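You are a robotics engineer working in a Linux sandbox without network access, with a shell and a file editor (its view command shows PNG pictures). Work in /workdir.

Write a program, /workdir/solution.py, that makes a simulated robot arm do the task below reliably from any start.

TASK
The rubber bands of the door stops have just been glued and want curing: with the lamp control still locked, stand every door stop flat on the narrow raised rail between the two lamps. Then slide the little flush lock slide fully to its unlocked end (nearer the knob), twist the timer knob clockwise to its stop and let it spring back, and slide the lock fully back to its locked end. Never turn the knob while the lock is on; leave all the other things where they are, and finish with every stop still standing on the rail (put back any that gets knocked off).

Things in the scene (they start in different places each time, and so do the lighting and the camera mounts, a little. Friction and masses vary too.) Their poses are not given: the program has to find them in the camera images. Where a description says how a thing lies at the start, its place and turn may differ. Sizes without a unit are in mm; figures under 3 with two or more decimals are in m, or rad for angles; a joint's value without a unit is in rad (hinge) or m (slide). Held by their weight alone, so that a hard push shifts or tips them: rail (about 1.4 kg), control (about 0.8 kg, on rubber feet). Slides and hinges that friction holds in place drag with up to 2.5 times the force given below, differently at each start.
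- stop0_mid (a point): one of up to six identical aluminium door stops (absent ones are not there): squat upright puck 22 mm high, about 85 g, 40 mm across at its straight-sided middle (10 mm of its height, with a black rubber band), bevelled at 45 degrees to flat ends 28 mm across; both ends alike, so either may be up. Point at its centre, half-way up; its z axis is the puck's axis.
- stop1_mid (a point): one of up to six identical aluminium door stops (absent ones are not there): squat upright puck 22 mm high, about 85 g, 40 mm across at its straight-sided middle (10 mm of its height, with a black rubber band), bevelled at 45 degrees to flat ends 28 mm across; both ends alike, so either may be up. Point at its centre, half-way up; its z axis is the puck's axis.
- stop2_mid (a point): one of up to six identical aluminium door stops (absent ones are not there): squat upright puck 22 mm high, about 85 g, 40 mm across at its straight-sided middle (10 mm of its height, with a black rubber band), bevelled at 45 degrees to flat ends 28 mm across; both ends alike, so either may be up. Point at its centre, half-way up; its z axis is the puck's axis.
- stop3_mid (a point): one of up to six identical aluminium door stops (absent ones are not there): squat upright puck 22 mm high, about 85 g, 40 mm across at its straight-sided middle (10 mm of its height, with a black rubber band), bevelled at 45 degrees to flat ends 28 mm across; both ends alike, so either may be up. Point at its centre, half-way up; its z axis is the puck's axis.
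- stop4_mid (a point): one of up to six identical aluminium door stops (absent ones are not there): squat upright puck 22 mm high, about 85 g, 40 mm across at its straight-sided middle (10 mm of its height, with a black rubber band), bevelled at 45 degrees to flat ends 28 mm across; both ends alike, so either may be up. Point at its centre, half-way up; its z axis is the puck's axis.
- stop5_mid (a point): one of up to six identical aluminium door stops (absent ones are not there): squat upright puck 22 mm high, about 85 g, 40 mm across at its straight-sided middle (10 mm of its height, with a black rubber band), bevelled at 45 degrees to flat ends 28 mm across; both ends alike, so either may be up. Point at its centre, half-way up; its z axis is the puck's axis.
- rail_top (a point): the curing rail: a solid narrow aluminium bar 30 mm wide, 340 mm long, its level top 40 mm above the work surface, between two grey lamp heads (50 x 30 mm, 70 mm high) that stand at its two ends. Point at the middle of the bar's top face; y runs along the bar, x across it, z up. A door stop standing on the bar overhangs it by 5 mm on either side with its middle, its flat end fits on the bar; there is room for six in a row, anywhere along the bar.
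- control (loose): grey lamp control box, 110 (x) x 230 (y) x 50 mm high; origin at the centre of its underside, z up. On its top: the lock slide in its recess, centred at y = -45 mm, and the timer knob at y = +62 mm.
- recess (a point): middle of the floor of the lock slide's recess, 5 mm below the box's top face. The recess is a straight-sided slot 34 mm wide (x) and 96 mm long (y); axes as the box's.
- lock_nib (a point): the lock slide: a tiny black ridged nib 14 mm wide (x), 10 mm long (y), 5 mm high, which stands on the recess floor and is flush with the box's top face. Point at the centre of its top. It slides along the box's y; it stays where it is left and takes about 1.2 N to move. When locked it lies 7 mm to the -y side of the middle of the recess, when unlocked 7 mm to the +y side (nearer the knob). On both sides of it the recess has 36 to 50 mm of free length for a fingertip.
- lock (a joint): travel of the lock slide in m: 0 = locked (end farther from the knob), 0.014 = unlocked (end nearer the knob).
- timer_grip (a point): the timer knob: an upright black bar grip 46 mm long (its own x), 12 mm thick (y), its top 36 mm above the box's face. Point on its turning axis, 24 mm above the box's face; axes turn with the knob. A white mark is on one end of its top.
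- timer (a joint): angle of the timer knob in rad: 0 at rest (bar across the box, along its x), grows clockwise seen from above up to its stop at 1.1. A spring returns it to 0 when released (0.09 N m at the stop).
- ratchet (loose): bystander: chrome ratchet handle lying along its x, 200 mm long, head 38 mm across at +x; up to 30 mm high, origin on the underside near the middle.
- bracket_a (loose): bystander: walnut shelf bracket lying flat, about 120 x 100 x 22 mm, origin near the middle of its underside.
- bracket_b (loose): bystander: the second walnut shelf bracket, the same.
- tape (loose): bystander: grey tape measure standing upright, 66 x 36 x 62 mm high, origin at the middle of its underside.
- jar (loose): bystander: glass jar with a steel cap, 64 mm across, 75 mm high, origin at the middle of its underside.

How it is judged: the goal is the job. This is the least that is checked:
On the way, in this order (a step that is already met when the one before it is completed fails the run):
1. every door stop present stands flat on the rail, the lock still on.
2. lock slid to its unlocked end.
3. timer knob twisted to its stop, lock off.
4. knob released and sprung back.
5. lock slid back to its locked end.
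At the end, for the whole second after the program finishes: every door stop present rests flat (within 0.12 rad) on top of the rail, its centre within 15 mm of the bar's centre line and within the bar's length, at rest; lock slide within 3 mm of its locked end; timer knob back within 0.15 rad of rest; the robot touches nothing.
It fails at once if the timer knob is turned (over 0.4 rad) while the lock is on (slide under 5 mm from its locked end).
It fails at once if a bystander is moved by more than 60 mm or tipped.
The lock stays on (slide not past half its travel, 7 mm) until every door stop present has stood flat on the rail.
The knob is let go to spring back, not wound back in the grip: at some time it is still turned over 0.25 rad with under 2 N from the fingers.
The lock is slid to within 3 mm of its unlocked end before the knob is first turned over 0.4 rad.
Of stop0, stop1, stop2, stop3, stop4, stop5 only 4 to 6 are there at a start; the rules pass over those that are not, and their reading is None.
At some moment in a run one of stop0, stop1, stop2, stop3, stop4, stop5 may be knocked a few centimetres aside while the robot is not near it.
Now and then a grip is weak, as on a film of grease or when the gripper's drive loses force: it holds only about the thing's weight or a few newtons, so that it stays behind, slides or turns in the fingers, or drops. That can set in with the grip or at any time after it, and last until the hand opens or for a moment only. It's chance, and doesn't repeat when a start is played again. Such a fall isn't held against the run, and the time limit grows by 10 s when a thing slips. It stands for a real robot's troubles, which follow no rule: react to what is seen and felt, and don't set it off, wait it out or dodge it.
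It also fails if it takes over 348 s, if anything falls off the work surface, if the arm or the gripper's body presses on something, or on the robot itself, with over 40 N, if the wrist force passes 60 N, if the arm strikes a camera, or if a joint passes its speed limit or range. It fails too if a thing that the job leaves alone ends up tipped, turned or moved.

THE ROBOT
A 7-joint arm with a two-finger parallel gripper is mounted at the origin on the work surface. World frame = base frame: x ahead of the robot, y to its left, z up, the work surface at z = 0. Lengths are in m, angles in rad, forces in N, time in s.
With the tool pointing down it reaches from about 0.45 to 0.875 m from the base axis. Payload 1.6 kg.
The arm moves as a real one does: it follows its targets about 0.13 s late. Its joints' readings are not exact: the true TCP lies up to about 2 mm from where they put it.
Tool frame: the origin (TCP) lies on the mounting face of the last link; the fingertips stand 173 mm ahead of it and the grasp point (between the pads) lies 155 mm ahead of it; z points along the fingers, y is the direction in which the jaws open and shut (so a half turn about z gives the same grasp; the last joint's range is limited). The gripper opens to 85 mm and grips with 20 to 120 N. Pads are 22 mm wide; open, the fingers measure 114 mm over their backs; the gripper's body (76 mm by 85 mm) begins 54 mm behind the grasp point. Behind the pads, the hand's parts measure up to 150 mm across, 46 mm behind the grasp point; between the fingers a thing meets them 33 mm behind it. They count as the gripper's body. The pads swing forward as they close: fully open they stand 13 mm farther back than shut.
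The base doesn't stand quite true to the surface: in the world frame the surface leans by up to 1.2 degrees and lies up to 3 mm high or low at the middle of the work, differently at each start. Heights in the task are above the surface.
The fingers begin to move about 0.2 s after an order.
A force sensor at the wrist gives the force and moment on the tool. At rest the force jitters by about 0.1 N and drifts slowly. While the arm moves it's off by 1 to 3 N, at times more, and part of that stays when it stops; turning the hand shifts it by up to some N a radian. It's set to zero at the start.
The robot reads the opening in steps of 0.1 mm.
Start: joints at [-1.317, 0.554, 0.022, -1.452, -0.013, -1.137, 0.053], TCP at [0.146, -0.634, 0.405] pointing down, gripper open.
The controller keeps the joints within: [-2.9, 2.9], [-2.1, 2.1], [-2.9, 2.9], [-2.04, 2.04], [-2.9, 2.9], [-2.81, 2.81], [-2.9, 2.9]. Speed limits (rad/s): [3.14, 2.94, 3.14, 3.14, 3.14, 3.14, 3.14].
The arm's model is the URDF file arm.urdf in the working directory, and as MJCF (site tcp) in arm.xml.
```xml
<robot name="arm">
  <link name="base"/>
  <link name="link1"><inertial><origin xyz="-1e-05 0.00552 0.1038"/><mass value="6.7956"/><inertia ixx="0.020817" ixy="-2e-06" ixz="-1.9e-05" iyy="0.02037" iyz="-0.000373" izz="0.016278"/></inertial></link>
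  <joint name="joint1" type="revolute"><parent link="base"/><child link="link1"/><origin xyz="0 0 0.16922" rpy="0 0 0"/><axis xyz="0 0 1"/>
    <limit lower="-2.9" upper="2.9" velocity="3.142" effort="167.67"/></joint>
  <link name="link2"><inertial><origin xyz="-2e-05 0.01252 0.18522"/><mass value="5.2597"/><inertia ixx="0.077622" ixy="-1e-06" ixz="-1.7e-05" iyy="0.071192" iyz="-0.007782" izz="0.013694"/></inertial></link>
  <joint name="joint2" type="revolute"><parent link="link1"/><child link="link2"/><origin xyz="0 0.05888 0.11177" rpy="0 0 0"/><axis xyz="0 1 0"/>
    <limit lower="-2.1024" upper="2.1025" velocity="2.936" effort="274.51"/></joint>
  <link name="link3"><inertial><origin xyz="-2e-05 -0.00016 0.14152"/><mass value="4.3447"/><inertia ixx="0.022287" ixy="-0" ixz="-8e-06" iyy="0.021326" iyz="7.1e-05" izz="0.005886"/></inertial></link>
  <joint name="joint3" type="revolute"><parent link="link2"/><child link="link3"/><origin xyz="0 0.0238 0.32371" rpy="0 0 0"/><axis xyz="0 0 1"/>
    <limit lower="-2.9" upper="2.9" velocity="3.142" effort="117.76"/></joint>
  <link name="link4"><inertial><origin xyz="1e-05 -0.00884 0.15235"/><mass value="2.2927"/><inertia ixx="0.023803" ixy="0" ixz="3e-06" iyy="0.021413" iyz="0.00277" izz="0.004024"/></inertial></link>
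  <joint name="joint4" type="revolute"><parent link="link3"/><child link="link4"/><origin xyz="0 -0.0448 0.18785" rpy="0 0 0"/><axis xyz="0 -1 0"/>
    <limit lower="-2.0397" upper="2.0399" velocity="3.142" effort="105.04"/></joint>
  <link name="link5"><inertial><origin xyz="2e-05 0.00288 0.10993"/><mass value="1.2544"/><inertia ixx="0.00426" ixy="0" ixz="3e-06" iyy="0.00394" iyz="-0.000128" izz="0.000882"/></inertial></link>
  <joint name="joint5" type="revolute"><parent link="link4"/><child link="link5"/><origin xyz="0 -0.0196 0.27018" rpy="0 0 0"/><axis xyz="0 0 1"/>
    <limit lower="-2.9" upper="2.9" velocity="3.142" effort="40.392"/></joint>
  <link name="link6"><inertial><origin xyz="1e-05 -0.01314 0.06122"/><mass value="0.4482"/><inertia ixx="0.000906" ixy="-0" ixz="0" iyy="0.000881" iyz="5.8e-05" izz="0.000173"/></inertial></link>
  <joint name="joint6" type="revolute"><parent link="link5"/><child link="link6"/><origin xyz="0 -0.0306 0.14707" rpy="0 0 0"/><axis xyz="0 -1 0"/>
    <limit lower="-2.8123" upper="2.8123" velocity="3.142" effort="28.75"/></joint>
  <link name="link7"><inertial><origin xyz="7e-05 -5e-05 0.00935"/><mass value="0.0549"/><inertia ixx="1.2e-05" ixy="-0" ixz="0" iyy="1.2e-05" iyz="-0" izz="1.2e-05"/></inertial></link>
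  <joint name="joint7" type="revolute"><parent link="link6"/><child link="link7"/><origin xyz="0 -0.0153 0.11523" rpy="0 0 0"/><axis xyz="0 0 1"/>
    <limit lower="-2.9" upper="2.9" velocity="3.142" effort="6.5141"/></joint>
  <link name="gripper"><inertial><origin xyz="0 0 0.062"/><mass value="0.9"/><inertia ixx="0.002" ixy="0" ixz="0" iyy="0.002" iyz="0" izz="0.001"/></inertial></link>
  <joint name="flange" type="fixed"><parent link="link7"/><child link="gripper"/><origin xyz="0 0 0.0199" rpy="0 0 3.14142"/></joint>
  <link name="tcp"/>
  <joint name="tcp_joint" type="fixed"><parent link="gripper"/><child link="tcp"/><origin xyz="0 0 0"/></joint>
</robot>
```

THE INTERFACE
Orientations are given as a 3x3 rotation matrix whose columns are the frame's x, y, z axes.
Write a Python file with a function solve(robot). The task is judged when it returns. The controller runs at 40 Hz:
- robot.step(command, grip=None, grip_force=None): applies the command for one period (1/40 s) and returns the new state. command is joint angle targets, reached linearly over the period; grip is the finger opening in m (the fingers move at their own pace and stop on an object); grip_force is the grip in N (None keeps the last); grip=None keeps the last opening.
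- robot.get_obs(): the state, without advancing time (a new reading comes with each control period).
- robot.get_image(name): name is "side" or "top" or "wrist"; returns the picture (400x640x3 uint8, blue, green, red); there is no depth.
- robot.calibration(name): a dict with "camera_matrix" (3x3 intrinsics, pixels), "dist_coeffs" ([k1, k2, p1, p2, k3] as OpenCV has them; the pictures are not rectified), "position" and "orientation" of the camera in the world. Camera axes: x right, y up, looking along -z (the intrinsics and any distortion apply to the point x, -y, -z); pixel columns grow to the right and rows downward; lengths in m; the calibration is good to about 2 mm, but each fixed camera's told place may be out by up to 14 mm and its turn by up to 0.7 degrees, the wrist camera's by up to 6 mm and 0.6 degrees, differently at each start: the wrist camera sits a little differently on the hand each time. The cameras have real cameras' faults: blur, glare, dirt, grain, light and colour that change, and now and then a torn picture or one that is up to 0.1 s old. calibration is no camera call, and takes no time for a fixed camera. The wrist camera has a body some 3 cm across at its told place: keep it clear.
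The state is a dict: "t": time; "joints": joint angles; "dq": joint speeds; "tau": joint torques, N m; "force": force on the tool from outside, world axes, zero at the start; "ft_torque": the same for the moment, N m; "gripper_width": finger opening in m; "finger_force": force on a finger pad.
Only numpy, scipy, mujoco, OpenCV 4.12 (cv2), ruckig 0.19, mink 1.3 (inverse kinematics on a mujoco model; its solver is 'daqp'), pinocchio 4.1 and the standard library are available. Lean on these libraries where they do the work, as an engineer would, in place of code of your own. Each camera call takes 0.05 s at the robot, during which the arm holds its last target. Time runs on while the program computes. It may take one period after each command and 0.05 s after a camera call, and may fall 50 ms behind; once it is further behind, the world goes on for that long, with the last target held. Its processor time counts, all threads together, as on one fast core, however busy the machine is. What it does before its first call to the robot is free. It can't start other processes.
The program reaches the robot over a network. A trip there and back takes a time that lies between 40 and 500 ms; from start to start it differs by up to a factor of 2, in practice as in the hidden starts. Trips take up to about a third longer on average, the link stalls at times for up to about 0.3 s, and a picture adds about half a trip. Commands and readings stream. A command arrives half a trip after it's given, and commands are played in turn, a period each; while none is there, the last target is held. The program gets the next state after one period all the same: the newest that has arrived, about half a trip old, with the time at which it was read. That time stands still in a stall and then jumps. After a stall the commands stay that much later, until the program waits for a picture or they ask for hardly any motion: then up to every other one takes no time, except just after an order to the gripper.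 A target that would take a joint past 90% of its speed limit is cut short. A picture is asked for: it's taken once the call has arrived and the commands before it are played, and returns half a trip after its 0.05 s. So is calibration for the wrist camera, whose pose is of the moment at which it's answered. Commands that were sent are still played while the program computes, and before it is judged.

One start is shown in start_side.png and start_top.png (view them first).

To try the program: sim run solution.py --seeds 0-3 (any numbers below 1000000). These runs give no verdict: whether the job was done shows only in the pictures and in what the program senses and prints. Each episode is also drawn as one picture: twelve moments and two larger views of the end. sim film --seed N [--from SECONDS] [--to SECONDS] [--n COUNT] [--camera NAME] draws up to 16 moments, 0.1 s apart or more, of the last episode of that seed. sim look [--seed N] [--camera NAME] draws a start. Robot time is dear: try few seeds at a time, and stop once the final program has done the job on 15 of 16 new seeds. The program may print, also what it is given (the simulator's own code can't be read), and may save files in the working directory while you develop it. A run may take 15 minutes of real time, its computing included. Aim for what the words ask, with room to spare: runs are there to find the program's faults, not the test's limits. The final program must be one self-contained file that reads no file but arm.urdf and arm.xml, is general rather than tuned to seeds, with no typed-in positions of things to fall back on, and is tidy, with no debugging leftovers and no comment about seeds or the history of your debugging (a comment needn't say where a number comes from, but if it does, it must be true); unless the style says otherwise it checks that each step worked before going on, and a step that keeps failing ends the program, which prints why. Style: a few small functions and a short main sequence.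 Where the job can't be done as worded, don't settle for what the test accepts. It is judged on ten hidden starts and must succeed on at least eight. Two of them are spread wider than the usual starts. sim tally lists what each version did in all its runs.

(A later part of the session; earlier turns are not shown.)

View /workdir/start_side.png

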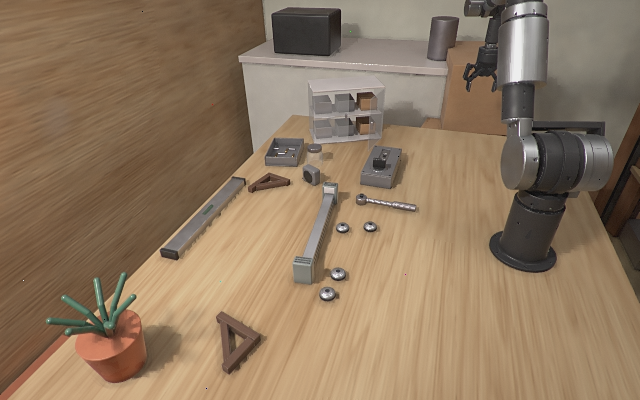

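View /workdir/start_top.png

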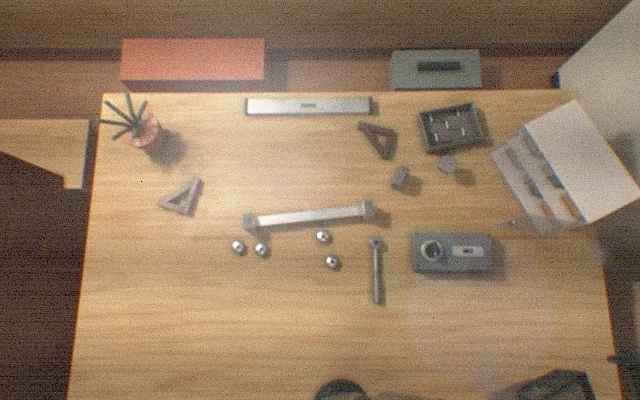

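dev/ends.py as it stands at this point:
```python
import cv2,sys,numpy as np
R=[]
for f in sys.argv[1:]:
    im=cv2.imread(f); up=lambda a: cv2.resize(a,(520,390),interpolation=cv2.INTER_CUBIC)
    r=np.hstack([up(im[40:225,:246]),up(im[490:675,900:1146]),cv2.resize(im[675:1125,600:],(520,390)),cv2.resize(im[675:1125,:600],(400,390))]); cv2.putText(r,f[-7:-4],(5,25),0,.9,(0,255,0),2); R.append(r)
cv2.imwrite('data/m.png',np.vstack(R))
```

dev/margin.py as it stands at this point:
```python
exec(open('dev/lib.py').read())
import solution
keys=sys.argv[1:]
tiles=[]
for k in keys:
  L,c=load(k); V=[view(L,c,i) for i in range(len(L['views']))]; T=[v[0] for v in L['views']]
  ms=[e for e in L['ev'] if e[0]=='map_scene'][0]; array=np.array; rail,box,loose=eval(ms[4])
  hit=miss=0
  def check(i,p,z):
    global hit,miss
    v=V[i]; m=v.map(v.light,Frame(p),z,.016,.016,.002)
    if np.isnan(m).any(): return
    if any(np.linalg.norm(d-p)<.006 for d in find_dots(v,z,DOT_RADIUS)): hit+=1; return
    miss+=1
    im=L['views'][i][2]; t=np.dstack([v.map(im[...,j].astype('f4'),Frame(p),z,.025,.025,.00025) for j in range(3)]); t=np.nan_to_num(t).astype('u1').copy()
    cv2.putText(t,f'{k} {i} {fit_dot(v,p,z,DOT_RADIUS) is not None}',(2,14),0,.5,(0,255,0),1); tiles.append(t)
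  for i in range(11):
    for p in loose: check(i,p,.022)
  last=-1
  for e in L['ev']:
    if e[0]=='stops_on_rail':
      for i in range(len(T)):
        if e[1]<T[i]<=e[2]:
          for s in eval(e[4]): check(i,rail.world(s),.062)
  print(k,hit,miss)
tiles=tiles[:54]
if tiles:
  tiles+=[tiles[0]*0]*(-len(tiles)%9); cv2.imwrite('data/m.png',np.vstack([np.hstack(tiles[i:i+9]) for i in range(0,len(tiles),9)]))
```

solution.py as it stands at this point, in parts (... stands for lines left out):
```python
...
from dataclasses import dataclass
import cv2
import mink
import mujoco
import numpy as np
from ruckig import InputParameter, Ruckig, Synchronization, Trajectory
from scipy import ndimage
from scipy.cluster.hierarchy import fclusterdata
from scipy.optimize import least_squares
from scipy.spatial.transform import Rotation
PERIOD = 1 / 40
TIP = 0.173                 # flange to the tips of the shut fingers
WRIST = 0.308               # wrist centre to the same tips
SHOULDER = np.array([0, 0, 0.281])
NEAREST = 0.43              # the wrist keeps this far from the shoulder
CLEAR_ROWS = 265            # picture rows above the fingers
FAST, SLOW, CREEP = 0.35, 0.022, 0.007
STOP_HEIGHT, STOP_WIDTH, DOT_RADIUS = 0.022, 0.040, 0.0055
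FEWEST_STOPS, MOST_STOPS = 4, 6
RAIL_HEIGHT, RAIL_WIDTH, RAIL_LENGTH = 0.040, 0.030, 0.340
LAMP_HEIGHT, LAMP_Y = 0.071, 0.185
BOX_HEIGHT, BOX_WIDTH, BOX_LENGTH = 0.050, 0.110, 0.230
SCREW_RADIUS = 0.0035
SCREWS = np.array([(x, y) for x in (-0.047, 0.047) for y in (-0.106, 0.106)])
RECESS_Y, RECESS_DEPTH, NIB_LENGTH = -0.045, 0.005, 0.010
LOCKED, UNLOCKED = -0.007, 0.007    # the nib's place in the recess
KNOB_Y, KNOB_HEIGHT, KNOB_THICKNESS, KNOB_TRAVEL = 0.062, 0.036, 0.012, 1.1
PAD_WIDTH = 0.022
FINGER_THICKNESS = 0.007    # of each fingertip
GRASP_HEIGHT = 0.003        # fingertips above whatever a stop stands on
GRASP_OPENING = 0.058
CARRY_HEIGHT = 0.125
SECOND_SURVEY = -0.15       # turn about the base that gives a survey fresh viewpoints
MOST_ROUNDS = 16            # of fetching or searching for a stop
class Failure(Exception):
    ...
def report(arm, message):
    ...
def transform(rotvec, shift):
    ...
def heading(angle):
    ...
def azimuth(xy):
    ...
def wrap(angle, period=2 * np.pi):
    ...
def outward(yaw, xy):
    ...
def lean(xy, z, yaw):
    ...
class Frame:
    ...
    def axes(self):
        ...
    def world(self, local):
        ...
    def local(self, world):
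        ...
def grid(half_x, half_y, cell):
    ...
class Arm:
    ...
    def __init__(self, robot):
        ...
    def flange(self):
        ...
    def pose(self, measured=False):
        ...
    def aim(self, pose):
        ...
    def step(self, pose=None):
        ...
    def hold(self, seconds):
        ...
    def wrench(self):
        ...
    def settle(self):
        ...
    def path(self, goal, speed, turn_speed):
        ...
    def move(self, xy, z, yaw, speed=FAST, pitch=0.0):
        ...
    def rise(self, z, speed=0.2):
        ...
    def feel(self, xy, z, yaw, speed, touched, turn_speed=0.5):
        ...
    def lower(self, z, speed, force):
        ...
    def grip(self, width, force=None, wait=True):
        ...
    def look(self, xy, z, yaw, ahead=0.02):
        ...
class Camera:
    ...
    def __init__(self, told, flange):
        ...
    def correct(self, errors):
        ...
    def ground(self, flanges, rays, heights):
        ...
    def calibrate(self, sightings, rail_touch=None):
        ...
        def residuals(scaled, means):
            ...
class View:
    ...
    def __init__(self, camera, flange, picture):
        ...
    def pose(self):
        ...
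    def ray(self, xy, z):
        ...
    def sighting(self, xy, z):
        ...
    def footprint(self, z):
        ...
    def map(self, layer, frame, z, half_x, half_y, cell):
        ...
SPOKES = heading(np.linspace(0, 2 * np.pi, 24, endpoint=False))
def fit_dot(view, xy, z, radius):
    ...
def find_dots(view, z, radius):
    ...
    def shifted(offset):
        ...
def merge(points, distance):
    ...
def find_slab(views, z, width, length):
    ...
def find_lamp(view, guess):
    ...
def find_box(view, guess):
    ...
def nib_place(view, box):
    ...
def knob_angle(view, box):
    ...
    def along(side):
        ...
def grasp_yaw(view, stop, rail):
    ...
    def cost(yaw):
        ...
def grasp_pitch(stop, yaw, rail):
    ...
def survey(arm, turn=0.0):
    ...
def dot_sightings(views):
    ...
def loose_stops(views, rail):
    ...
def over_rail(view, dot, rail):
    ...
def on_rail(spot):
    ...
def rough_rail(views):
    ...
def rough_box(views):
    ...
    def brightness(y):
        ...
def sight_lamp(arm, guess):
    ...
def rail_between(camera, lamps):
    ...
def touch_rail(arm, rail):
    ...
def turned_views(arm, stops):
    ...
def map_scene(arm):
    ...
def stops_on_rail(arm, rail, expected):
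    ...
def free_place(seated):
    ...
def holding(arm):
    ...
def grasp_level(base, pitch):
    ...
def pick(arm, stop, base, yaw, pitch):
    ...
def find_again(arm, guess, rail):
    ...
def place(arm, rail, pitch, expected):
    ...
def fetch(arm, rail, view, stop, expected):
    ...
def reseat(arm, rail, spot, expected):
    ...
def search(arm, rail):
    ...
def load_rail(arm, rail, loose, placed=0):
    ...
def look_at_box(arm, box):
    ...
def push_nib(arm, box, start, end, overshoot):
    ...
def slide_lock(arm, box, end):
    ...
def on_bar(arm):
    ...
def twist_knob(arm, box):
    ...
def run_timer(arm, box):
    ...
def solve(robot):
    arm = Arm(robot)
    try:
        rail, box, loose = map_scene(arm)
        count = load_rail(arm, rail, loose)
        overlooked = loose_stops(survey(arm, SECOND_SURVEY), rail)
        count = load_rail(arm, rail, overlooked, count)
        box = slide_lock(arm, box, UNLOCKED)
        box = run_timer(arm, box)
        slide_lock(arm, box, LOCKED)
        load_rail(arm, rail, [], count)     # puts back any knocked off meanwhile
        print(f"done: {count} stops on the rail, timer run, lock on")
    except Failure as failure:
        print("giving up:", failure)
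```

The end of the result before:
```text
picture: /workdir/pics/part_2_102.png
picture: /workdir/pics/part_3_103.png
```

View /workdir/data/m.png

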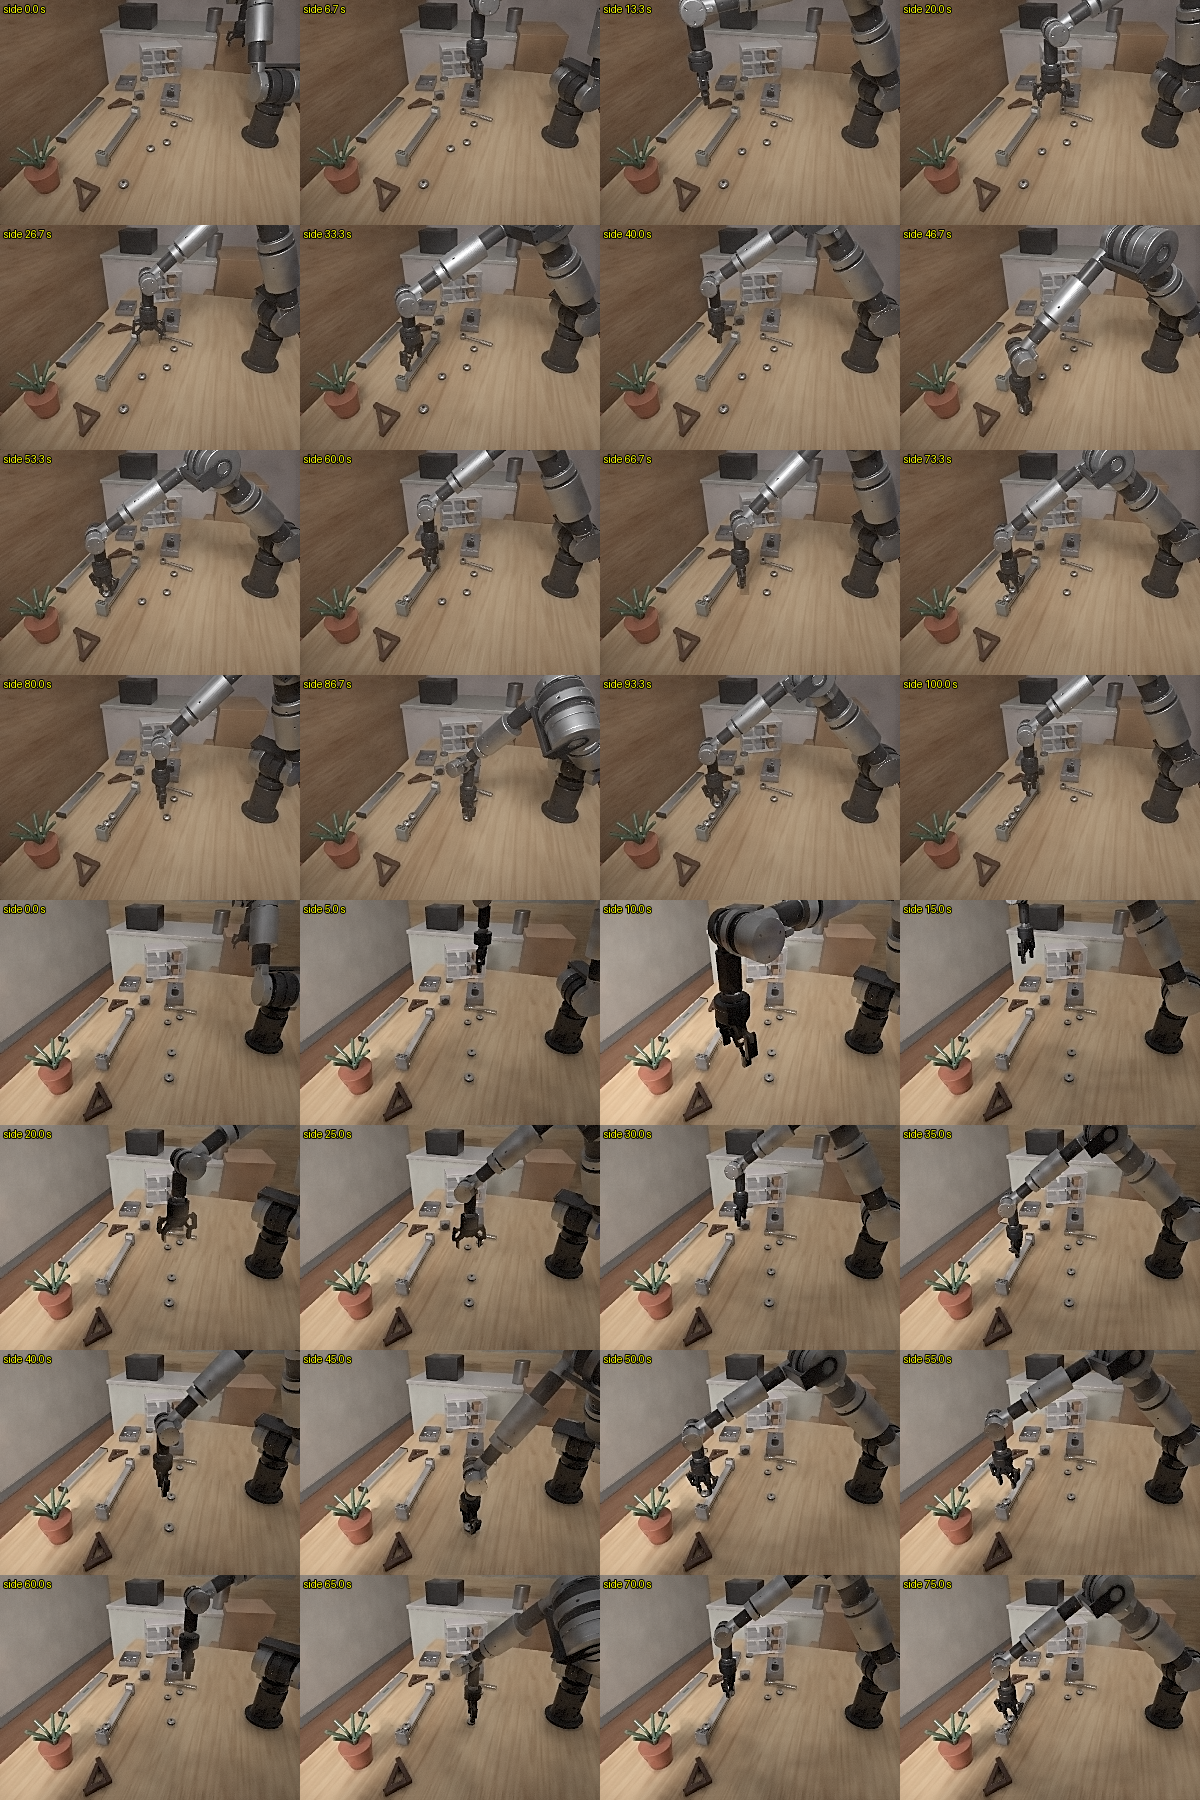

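```bash
cd /workdir; sim run solution.py --seeds 104-109
```

```text
seed 104: ran (195.72 s, 1.62 s of it while the program computed)
  peaks (forces smoothed over 0.04 s; joint_speed as a share of its limit): {'wrist_N': 19.46, 'joint_speed': 0.66}
  printed:
     55.1 s: stops on the rail: 1
     72.9 s: stops on the rail: 2
     91.0 s: stops on the rail: 3
    111.7 s: stops on the rail: 4
    129.4 s: stops on the rail: 5
    150.7 s: lock at 0.6 mm
    160.2 s: lock at 8.4 mm
    168.7 s: lock at 13.8 mm
    181.6 s: knob's stop felt: True, now at 0.04 rad
    183.1 s: lock at 14.0 mm
    192.1 s: lock at 0.0 mm
    done: 5 stops on the rail, timer run, lock on
seed 105: ran (189.11 s, 2.15 s of it while the program computed)
  peaks (forces smoothed over 0.04 s; joint_speed as a share of its limit): {'wrist_N': 18.47, 'joint_speed': 0.69}
  printed:
     55.6 s: stops on the rail: 1
     75.5 s: stops on the rail: 2
     93.5 s: stops on the rail: 3
    111.2 s: stops on the rail: 4
    129.9 s: stops on the rail: 5
    152.1 s: lock at 1.4 mm
    161.4 s: lock at 13.8 mm
    174.2 s: knob's stop felt: True, now at 0.04 rad
    175.7 s: lock at 13.8 mm
    185.2 s: lock at 0.2 mm
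    done: 5 stops on the rail, timer run, lock on
seed 106: ran (190.12 s, 2.25 s of it while the program computed)
  peaks (forces smoothed over 0.04 s; joint_speed as a share of its limit): {'wrist_N': 18.82, 'joint_speed': 0.66}
  printed:
     55.4 s: stops on the rail: 1
     72.6 s: stops on the rail: 2
     89.2 s: stops on the rail: 3
    112.4 s: stops on the rail: 3
    115.7 s: stops on the rail: 3
    133.2 s: stops on the rail: 4
    154.1 s: lock at 1.0 mm
    163.7 s: lock at 14.0 mm
    175.9 s: knob's stop felt: True, now at 0.00 rad
    177.4 s: lock at 14.2 mm
    186.7 s: lock at 0.0 mm
    done: 4 stops on the rail, timer run, lock on
seed 107: ran (181.47 s, 2.38 s of it while the program computed)
  peaks (forces smoothed over 0.04 s; joint_speed as a share of its limit): {'wrist_N': 13.38, 'joint_speed': 0.69}
  printed:
     55.7 s: stops on the rail: 1
     77.0 s: stops on the rail: 2
     86.5 s: stops on the rail: 2
    104.6 s: stops on the rail: 3
    122.7 s: stops on the rail: 4
    145.3 s: lock at 0.4 mm
    154.7 s: lock at 13.8 mm
    167.2 s: knob's stop felt: True, now at 0.00 rad
    168.7 s: lock at 14.0 mm
    177.5 s: lock at 0.0 mm
    done: 4 stops on the rail, timer run, lock on
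seed 108: ran (280.39 s, 1.62 s of it while the program computed)
  peaks (forces smoothed over 0.04 s; joint_speed as a share of its limit): {'wrist_N': 25.67, 'joint_speed': 0.69}
  printed:
     59.4 s: stops on the rail: 1
     84.9 s: stops on the rail: 2
    106.2 s: stops on the rail: 3
    117.2 s: stops on the rail: 3
    139.4 s: stops on the rail: 4
    149.6 s: stops on the rail: 4
    170.9 s: stops on the rail: 5
    191.5 s: stops on the rail: 6
    215.5 s: lock at 0.2 mm
    224.8 s: lock at 7.6 mm
    233.4 s: lock at 7.6 mm
    242.2 s: lock at 7.6 mm
    250.6 s: lock at 13.8 mm
    264.0 s: knob's stop felt: True, now at 0.04 rad
    265.8 s: lock at 13.6 mm
    275.1 s: lock at -0.2 mm
    done: 6 stops on the rail, timer run, lock on
seed 109: ran (218.21 s, 2.52 s of it while the program computed)
  peaks (forces smoothed over 0.04 s; joint_speed as a share of its limit): {'wrist_N': 14.92, 'joint_speed': 0.68}
  printed:
     57.4 s: stops on the rail: 1
     75.2 s: stops on the rail: 2
     92.5 s: stops on the rail: 3
    109.9 s: stops on the rail: 4
    127.3 s: stops on the rail: 5
    146.0 s: stops on the rail: 6
    152.3 s: stops on the rail: 6
    178.7 s: stops on the rail: 6
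    181.2 s: lock at 1.0 mm
    190.8 s: lock at 13.8 mm
    203.7 s: knob's stop felt: True, now at 0.02 rad
    205.3 s: lock at 13.8 mm
    214.3 s: lock at -0.2 mm
    done: 6 stops on the rail, timer run, lock on
seed 104 drawn, picture: /workdir/pics/film_24_104.png
seed 105 drawn, picture: /workdir/pics/film_24_105.png
seed 106 drawn, picture: /workdir/pics/film_24_106.png
seed 107 drawn, picture: /workdir/pics/film_24_107.png
seed 108 drawn, picture: /workdir/pics/film_24_108.png
seed 109 drawn, picture: /workdir/pics/film_24_109.png
6 run
```

```bash
cd /workdir; python dev/ends.py pics/film_24_10[4-9].png; cp data/m.png data/ends1.png; sim run dev/run.py --seeds 108 | tail -14; sed -e 's/^        count = load_rail(arm, rail, loose)$/        return/' dev/run.py > dev/maponly.py; sim run dev/maponly.py --seeds 109 | tail -4
```

View /workdir/data/ends1.png

```text
    149.2 s: stops on the rail: 5
    169.6 s: stops on the rail: 6
    193.7 s: lock at 0.2 mm
    203.1 s: lock at 8.0 mm
    211.6 s: lock at 8.0 mm
    220.3 s: lock at 8.2 mm
    228.6 s: lock at 13.8 mm
    241.7 s: knob's stop felt: True, now at 0.04 rad
    243.5 s: lock at 13.8 mm
    252.7 s: lock at -0.2 mm
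    done: 6 stops on the rail, timer run, lock on
    log 33182 errors [ -2.7127  -7.4158   3.013    2.7028  -4.1903  -5.8352   9.3258 -17.9383   2.6615]
seed 108 drawn, picture: /workdir/pics/film_25_108.png
1 run
  printed:
    log 32604 errors [ -6.0895 -12.6173   0.0634  -2.7581  -0.5007  -0.651  -17.1146 -10.2561   3.4968]
seed 109 drawn, picture: /workdir/pics/film_26_109.png
1 run
```

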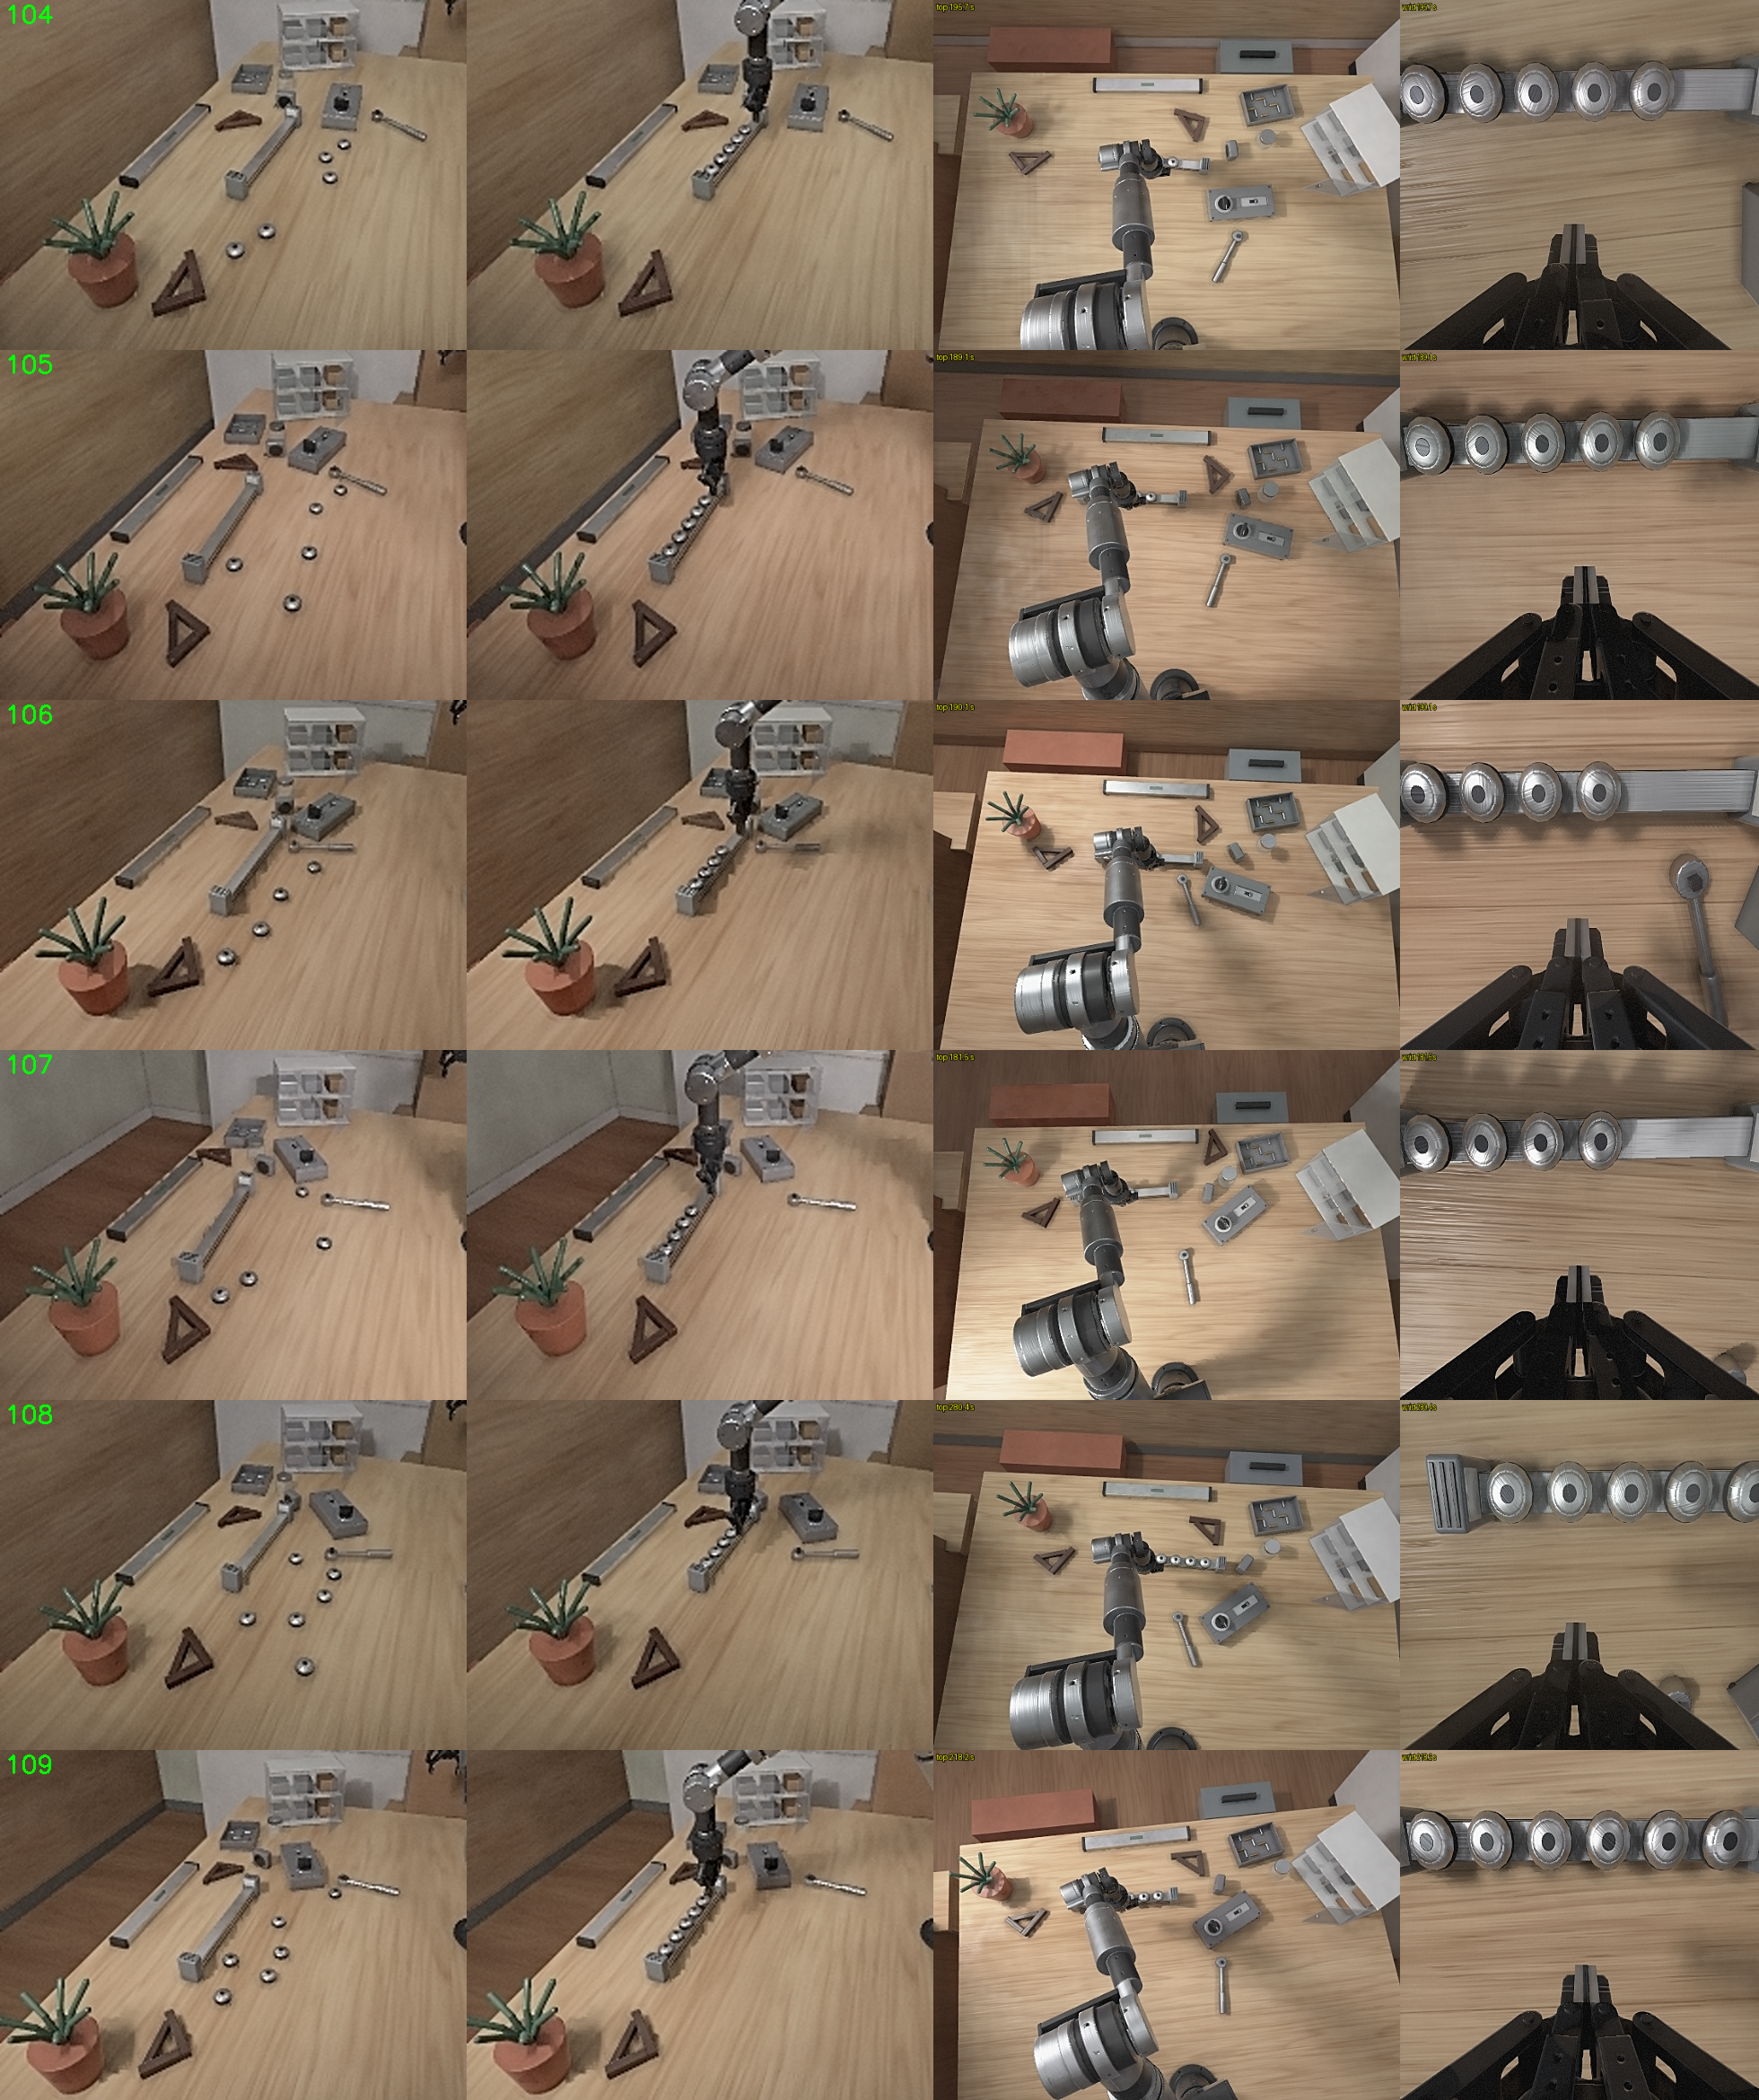

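```bash
cd /workdir; python -c "
exec(open('dev/lib.py').read())
L,c=load(33182); array=np.array
ev=[e for e in L['ev'] if e[0]=='find_box']; [print(e[3],e[4]) for e in ev]; box=eval(ev[0][4])
F=[f for f in L['feels'] if L['trace'][f[0]][0]>193]
for i0,i1,g,r,sp in F[:4]+F[7:8]:
  print('feel',g,r,sp)
  if g[2]<.04: continue
  for t in L['trace'][i0:i1+12:4]:
    p=tip(c,t[2]); print('   %.2f'%t[0],((box.local(p[:2])-[0,RECESS_Y])*1e3).round(1),round(p[2]*1e3,1),(box.axes()@t[3][:2]).round(1),t[3][2].round(1),round(t[4]*1e3,1),round(t[5],1))
sheet(L,[e[3] for e in ev[:5]]+[len(L['views'])-2])
L,c=load(32604); events(L); ms=[e for e in L['ev'] if e[0]=='map_scene'][0]; rail,box,loose=eval(ms[4])
for i in range(12): print(i,np.round(loose_stops([view(L,c,i)],rail),3).tolist())
"; python -W ignore dev/margin.py 33182 >/dev/null; cp data/m.png data/m2.png;  python -c "
exec(open('dev/lib.py').read())
L,c=load(33182);ev=[e for e in L['ev'] if e[0]=='find_box'];sheet(L,[e[3] for e in ev[:5]]+[len(L['views'])-2])"
```

View /workdir/data/m.png

View /workdir/data/m2.png

```text
56 Frame(origin=array([ 0.4954, -0.2205]), yaw=np.float64(0.6636913053920093))
57 Frame(origin=array([ 0.4913, -0.2151]), yaw=np.float64(0.6629567335753422))
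58 Frame(origin=array([ 0.4866, -0.209 ]), yaw=np.float64(0.6616145637565388))
59 Frame(origin=array([ 0.4818, -0.2021]), yaw=np.float64(0.6602891339486194))
60 Frame(origin=array([ 0.4801, -0.2002]), yaw=np.float64(0.6604452103359606))
61 Frame(origin=array([ 0.4803, -0.2013]), yaw=np.float64(0.6425190053044579))
63 Frame(origin=array([ 0.4803, -0.2017]), yaw=np.float64(0.6419636054110035))
64 Frame(origin=array([ 0.4814, -0.2027]), yaw=np.float64(0.6423288325105373))
feel [ 0.5384 -0.2755  0.038   0.6637] [ 0.5384 -0.2754  0.0455  0.664   0.0001] 0.007
feel [ 0.5253 -0.2587  0.047   0.6637] None 0.007
   197.29 [  0.1 -24.8] 45.5 [-2.  2.] 9.0 0.0 5.0
   197.39 [  0.1 -24.8] 45.6 [-1.6 -0.1] -0.5 0.0 0.0
   197.48 [ -0.1 -24.5] 45.7 [-1.8 -0.2] -0.9 0.0 0.0
   197.58 [ -0.1 -24.4] 46.1 [-1.9 -0.3] -0.9 0.0 0.0
   197.68 [ -0.1 -24.5] 46.4 [-1.5 -0.1] -0.8 0.0 0.0
   197.78 [ -0.  -24.5] 46.7 [-1.5 -0.4] -0.7 0.0 0.0
   197.88 [ -0.  -24.5] 46.9 [-1.6 -0.4] -1.1 0.0 0.0
   197.98 [ -0.2 -24.2] 47.2 [-1.2 -0.5] -0.6 0.0 0.0
   198.08 [ -0.7 -23.3] 47.2 [-1.8 -0.1] -0.7 0.0 0.0
   198.18 [ -0.7 -22.4] 47.2 [-2. -0.] -0.7 0.0 0.0
   198.29 [ -0.5 -21.4] 47.1 [-2.2 -0.1] -0.5 0.0 0.0
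   198.38 [ -0.4 -20.6] 47.1 [-2.  -0.2] -0.5 0.0 0.0
   198.47 [ -0.3 -19.7] 47.1 [-2.1 -0.3] -0.6 0.0 0.0
   198.59 [ -0.2 -18.6] 47.1 [-2.3 -0.3] -0.8 0.0 0.0
   198.68 [ -0.2 -17.8] 47.1 [-1.9 -0.3] -0.5 0.0 0.0
   198.78 [ -0.1 -17.5] 47.1 [-2.9 -2.9] -2.3 -0.0 1.2
   198.89 [ -0.1 -16.7] 47.1 [-2.3 -3.6] -2.0 -0.0 1.4
   198.98 [ -0.1 -15.7] 47.1 [-1.8 -3. ] -2.3 -0.0 1.4
   199.08 [ -0.1 -14.6] 47.1 [-1.7 -3. ] -2.4 -0.0 1.4
   199.18 [ -0.1 -13.6] 47.1 [-1.8 -2.7] -2.2 -0.0 1.4
   199.28 [ -0.1 -12.8] 47.1 [-1.6 -3. ] -2.7 -0.0 1.4
   199.38 [ -0.1 -11.7] 47.1 [-2.4 -3.1] -1.8 -0.0 1.5
   199.48 [ -0.  -10.8] 47.1 [-2.2 -3.7] -1.7 -0.0 1.5
   199.59 [-0.  -9.8] 47.1 [-2.3 -3.4] -2.0 -0.0 1.5
   199.69 [-0.  -8.9] 47.1 [-1.6 -3.3] -1.7 -0.0 1.5
   199.79 [-0. -8.] 47.1 [-2.  -3.3] -1.4 -0.0 1.5
   199.88 [-0.  -7.3] 47.1 [-2.2 -3.4] -1.2 -0.0 1.5
   199.99 [-0.  -6.2] 47.1 [-2.1 -3.7] -0.8 -0.0 1.5
   200.08 [-0.  -5.4] 47.1 [-2.3 -3.9] -0.7 -0.0 1.5
   200.18 [-0.  -4.5] 47.1 [-2.3 -3.6] -0.9 -0.0 1.5
   200.28 [-0.  -3.7] 47.1 [-2.3 -3.5] -1.3 -0.0 1.5
   200.38 [-0.  -3.5] 47.1 [-2.5 -3.6] -1.1 -0.0 1.4
   200.49 [-0.  -3.5] 47.1 [-2.5 -3.8] -1.1 -0.0 1.4
   200.58 [-0.  -3.5] 47.1 [-2.6 -3.5] -0.9 -0.0 1.3
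   200.68 [-0.  -3.5] 47.1 [-2.6 -3.4] -0.8 -0.0 1.3
   200.78 [ 0.1 -3.6] 47.1 [-3.  -1.9] -1.2 -0.0 0.5
feel [ 0.5295 -0.264   0.038   0.663 ] [ 0.5296 -0.2639  0.0456  0.6633  0.0001] 0.007
feel [ 0.5206 -0.2526  0.0471  0.663 ] None 0.007
   206.59 [  0.2 -10.3] 45.5 [-2.9  1.9] 9.5 0.0 4.9
   206.68 [  0.2 -10.2] 45.6 [-2.2 -0.2] -0.2 0.0 0.0
   206.78 [  0.1 -10. ] 45.8 [-2.3  0.1] -0.3 0.0 0.0
   206.88 [ 0.  -9.9] 46.1 [-2.2  0.1] -0.5 0.0 0.0
   206.97 [ 0.1 -9.9] 46.4 [-2.2 -0.2] -0.6 0.0 0.0
   207.09 [  0.1 -10. ] 46.7 [-2.2 -0.2] -0.9 0.0 0.0
   207.19 [  0.1 -10. ] 46.9 [-2.  -0.1] -0.9 0.0 0.0
   207.28 [ 0.  -9.7] 47.2 [-2.3 -0.4] -0.6 0.0 0.0
   207.38 [-0.1 -8.6] 47.2 [-2.  -0.3] -0.7 0.0 0.0
   207.47 [-0.  -7.8] 47.2 [-1.8 -0.3] -0.8 0.0 0.0
   207.59 [ 0.1 -6.7] 47.1 [-1.8 -0.1] -0.7 0.0 0.0
   207.68 [ 0.1 -5.9] 47.1 [-1.8 -0.1] -0.8 0.0 0.0
   207.78 [ 0.1 -5. ] 47.1 [-2.  -0.2] -0.5 0.0 0.0
   207.88 [ 0.1 -4.1] 47.1 [-2.  -0.5] -0.5 0.0 0.0
   207.98 [ 0.2 -3.5] 47.1 [-3.3 -2.1] -1.4 -0.0 0.9
   208.09 [ 0.3 -3. ] 47.1 [-2.6 -3.3] -2.8 -0.0 1.4
   208.18 [ 0.3 -2.1] 47.1 [-1.9 -3.1] -2.2 -0.0 1.4
   208.28 [ 0.3 -1.1] 47.1 [-2.2 -3.4] -2.3 -0.0 1.4
   208.39 [0.2 0.1] 47.1 [-1.8 -3.1] -2.8 -0.0 1.4
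   208.49 [0.2 1.1] 47.1 [-2.6 -3. ] -2.0 -0.0 1.4
   208.58 [0.2 1.9] 47.1 [-2.2 -2.9] -1.9 -0.0 1.4
   208.68 [0.1 2.8] 47.1 [-2.2 -3. ] -1.5 -0.0 1.4
   208.78 [0.1 3.7] 47.1 [-1.7 -3.2] -2.4 -0.0 1.4
   208.88 [0.1 4.2] 47.1 [-1.8 -2.8] -2.3 -0.0 1.4
   208.98 [0.1 4.2] 47.1 [-1.9 -2.9] -1.9 -0.0 1.4
   209.09 [0.1 4.2] 47.1 [-1.9 -2.9] -2.0 -0.0 1.4
   209.19 [0.1 4.2] 47.1 [-2.  -2.8] -1.9 -0.0 1.4
   209.29 [0.1 4.2] 47.1 [-2.4 -2. ] -2.2 -0.0 0.9
feel [ 0.5098 -0.2381  0.0471  0.6603] [ 0.5113 -0.2399  0.0472  0.6604 -0.0003] 0.007
   223.81 [0.5 6. ] 45.5 [-2.5  2.3] 11.1 0.0 5.8
   223.91 [0.5 6. ] 45.7 [-1.7 -0.3] -0.3 0.0 0.0
   224.01 [0.4 6.3] 45.8 [-1.7 -0.1] 0.1 0.0 0.0
   224.11 [0.3 6.4] 46.1 [-1.5 -0.1] -0.2 0.0 0.0
   224.21 [0.4 6.3] 46.5 [-1.2 -0.2] -0.4 0.0 0.0
   224.32 [0.4 6.3] 46.7 [-1.7 -0.3] -0.3 0.0 0.0
   224.41 [0.5 6.2] 46.9 [-1.4 -0.2] -0.3 0.0 0.0
   224.51 [0.3 6.9] 47.1 [-1.7  0. ] -0.3 0.0 0.0
   224.61 [0.5 8.1] 47.1 [-1.9 -0.6] -0.7 0.0 0.0
   224.71 [1.6 9.3] 47.0 [-1.7 -0.6] -1.1 0.0 0.0
   224.82 [ 1.2 10. ] 47.1 [-2.1 -0.2] -1.1 0.0 0.0
   224.91 [ 0.8 10.7] 47.2 [-1.9 -0.3] -0.7 0.0 0.0
   225.02 [ 0.7 11.6] 47.3 [-2.3 -0.6] -0.7 0.0 0.0
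   225.12 [ 0.7 12.4] 47.4 [-2.1 -0.6] -0.7 0.0 0.0
   225.22 [ 0.7 12.8] 47.6 [-2.3 -1.9] -1.9 -0.0 0.7
   225.31 [ 0.7 13. ] 47.8 [-2.4 -3.1] -2.8 -0.0 1.3
   225.41 [ 0.7 14.1] 47.7 [-2.7 -2.8] -1.2 -0.0 1.5
   225.52 [ 0.7 15.1] 47.7 [-2.2 -2.7] 0.3 -0.0 1.5
   225.61 [ 0.7 16. ] 47.6 [-2.1 -2.7] 1.9 -0.0 1.5
   225.71 [ 0.7 17.1] 47.5 [-1.7 -2.8] 1.6 -0.0 1.5
   225.82 [ 0.6 18.3] 47.3 [-1.7 -3. ] 1.4 -0.0 1.5
   225.91 [ 0.6 19.2] 47.2 [-1.6 -3.1] 1.3 -0.0 1.5
   226.01 [ 0.6 19.9] 47.2 [-2.4 -4.6] 1.0 -0.0 2.2
   226.12 [ 0.5 20.8] 47.2 [-1.7 -4.5] 0.9 -0.0 2.2
   226.21 [ 0.5 21. ] 47.0 [-2.1 -2.5] 1.2 -0.0 1.2
   226.32 [ 0.7 20.9] 46.2 [-2.2 -0.4] -0.8 -0.0 0.1
find_slab 16.9-16.9 v7 Frame(origin=([0.696, 0.168]), yaw=(-0.050796326794895236))
loose_stops 16.9-16.9 v7 [([0.607 , 0.3884]), ([0.5269, 0.3005]), ([0.6352, 0.275 ]), ([0.519 , 0.2123]), ([0.5614, 0.0938]), ([ 0.4314, -0.0905])]
find_slab 26.9-26.9 v11 Frame(origin=([0.692, 0.168]), yaw=(-0.050796326794895263))
find_lamp 30.3-30.3 v12 ([ 0.6851, -0.0169])
find_lamp 32.8-32.8 v13 ([0.6994, 0.3539])
touch_rail 32.8-37.4 v13 ([0.6919, 0.1691, 0.0416, 1.    ])
find_slab 37.4-37.4 v13 Frame(origin=([ 0.576, -0.196]), yaw=(0.46920367320510525))
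rough_box 37.4-37.4 v13 Frame(origin=([ 0.576, -0.196]), yaw=(0.46920367320510525))
loose_stops 37.4-37.4 v13 [([0.6005, 0.3957]), ([0.5202, 0.3051]), ([0.6291, 0.2814]), ([0.5148, 0.2192]), ([0.559 , 0.1012]), ([ 0.4317, -0.0822]), ([ 0.4948, -0.1062])]
map_scene 0.0-37.4 v13 (Frame(origin=([0.6923, 0.1685]), yaw=(-0.03866616537125567)), Frame(origin=([ 0.576, -0.196]), yaw=(0.46920367320510525)), [([0.6005, 0.3957]), ([0.5202, 0.3051]), ([0.6291, 0.2814]), ([0.5148, 0.2192]), ([0.559 , 0.1012]), ([ 0.4317, -0.0822]), ([ 0.4948, -0.1062])])
0 [[0.431, -0.082], [0.495, -0.106]]
1 [[0.514, 0.219], [0.559, 0.101], [0.432, -0.082]]
2 [[0.52, 0.305], [0.515, 0.219], [0.559, 0.102], [0.432, -0.082]]
3 [[0.521, 0.305], [0.515, 0.219]]
4 [[0.6, 0.395], [0.628, 0.281]]
5 [[0.6, 0.396], [0.52, 0.306], [0.629, 0.282]]
6 [[0.601, 0.396], [0.629, 0.281]]
7 []
8 [[0.521, 0.305], [0.63, 0.281], [0.515, 0.219]]
9 [[0.519, 0.305], [0.629, 0.282], [0.514, 0.219]]
10 [[0.629, 0.282], [0.515, 0.22]]
11 [[0.629, 0.281], [0.515, 0.219], [0.559, 0.101]]
```

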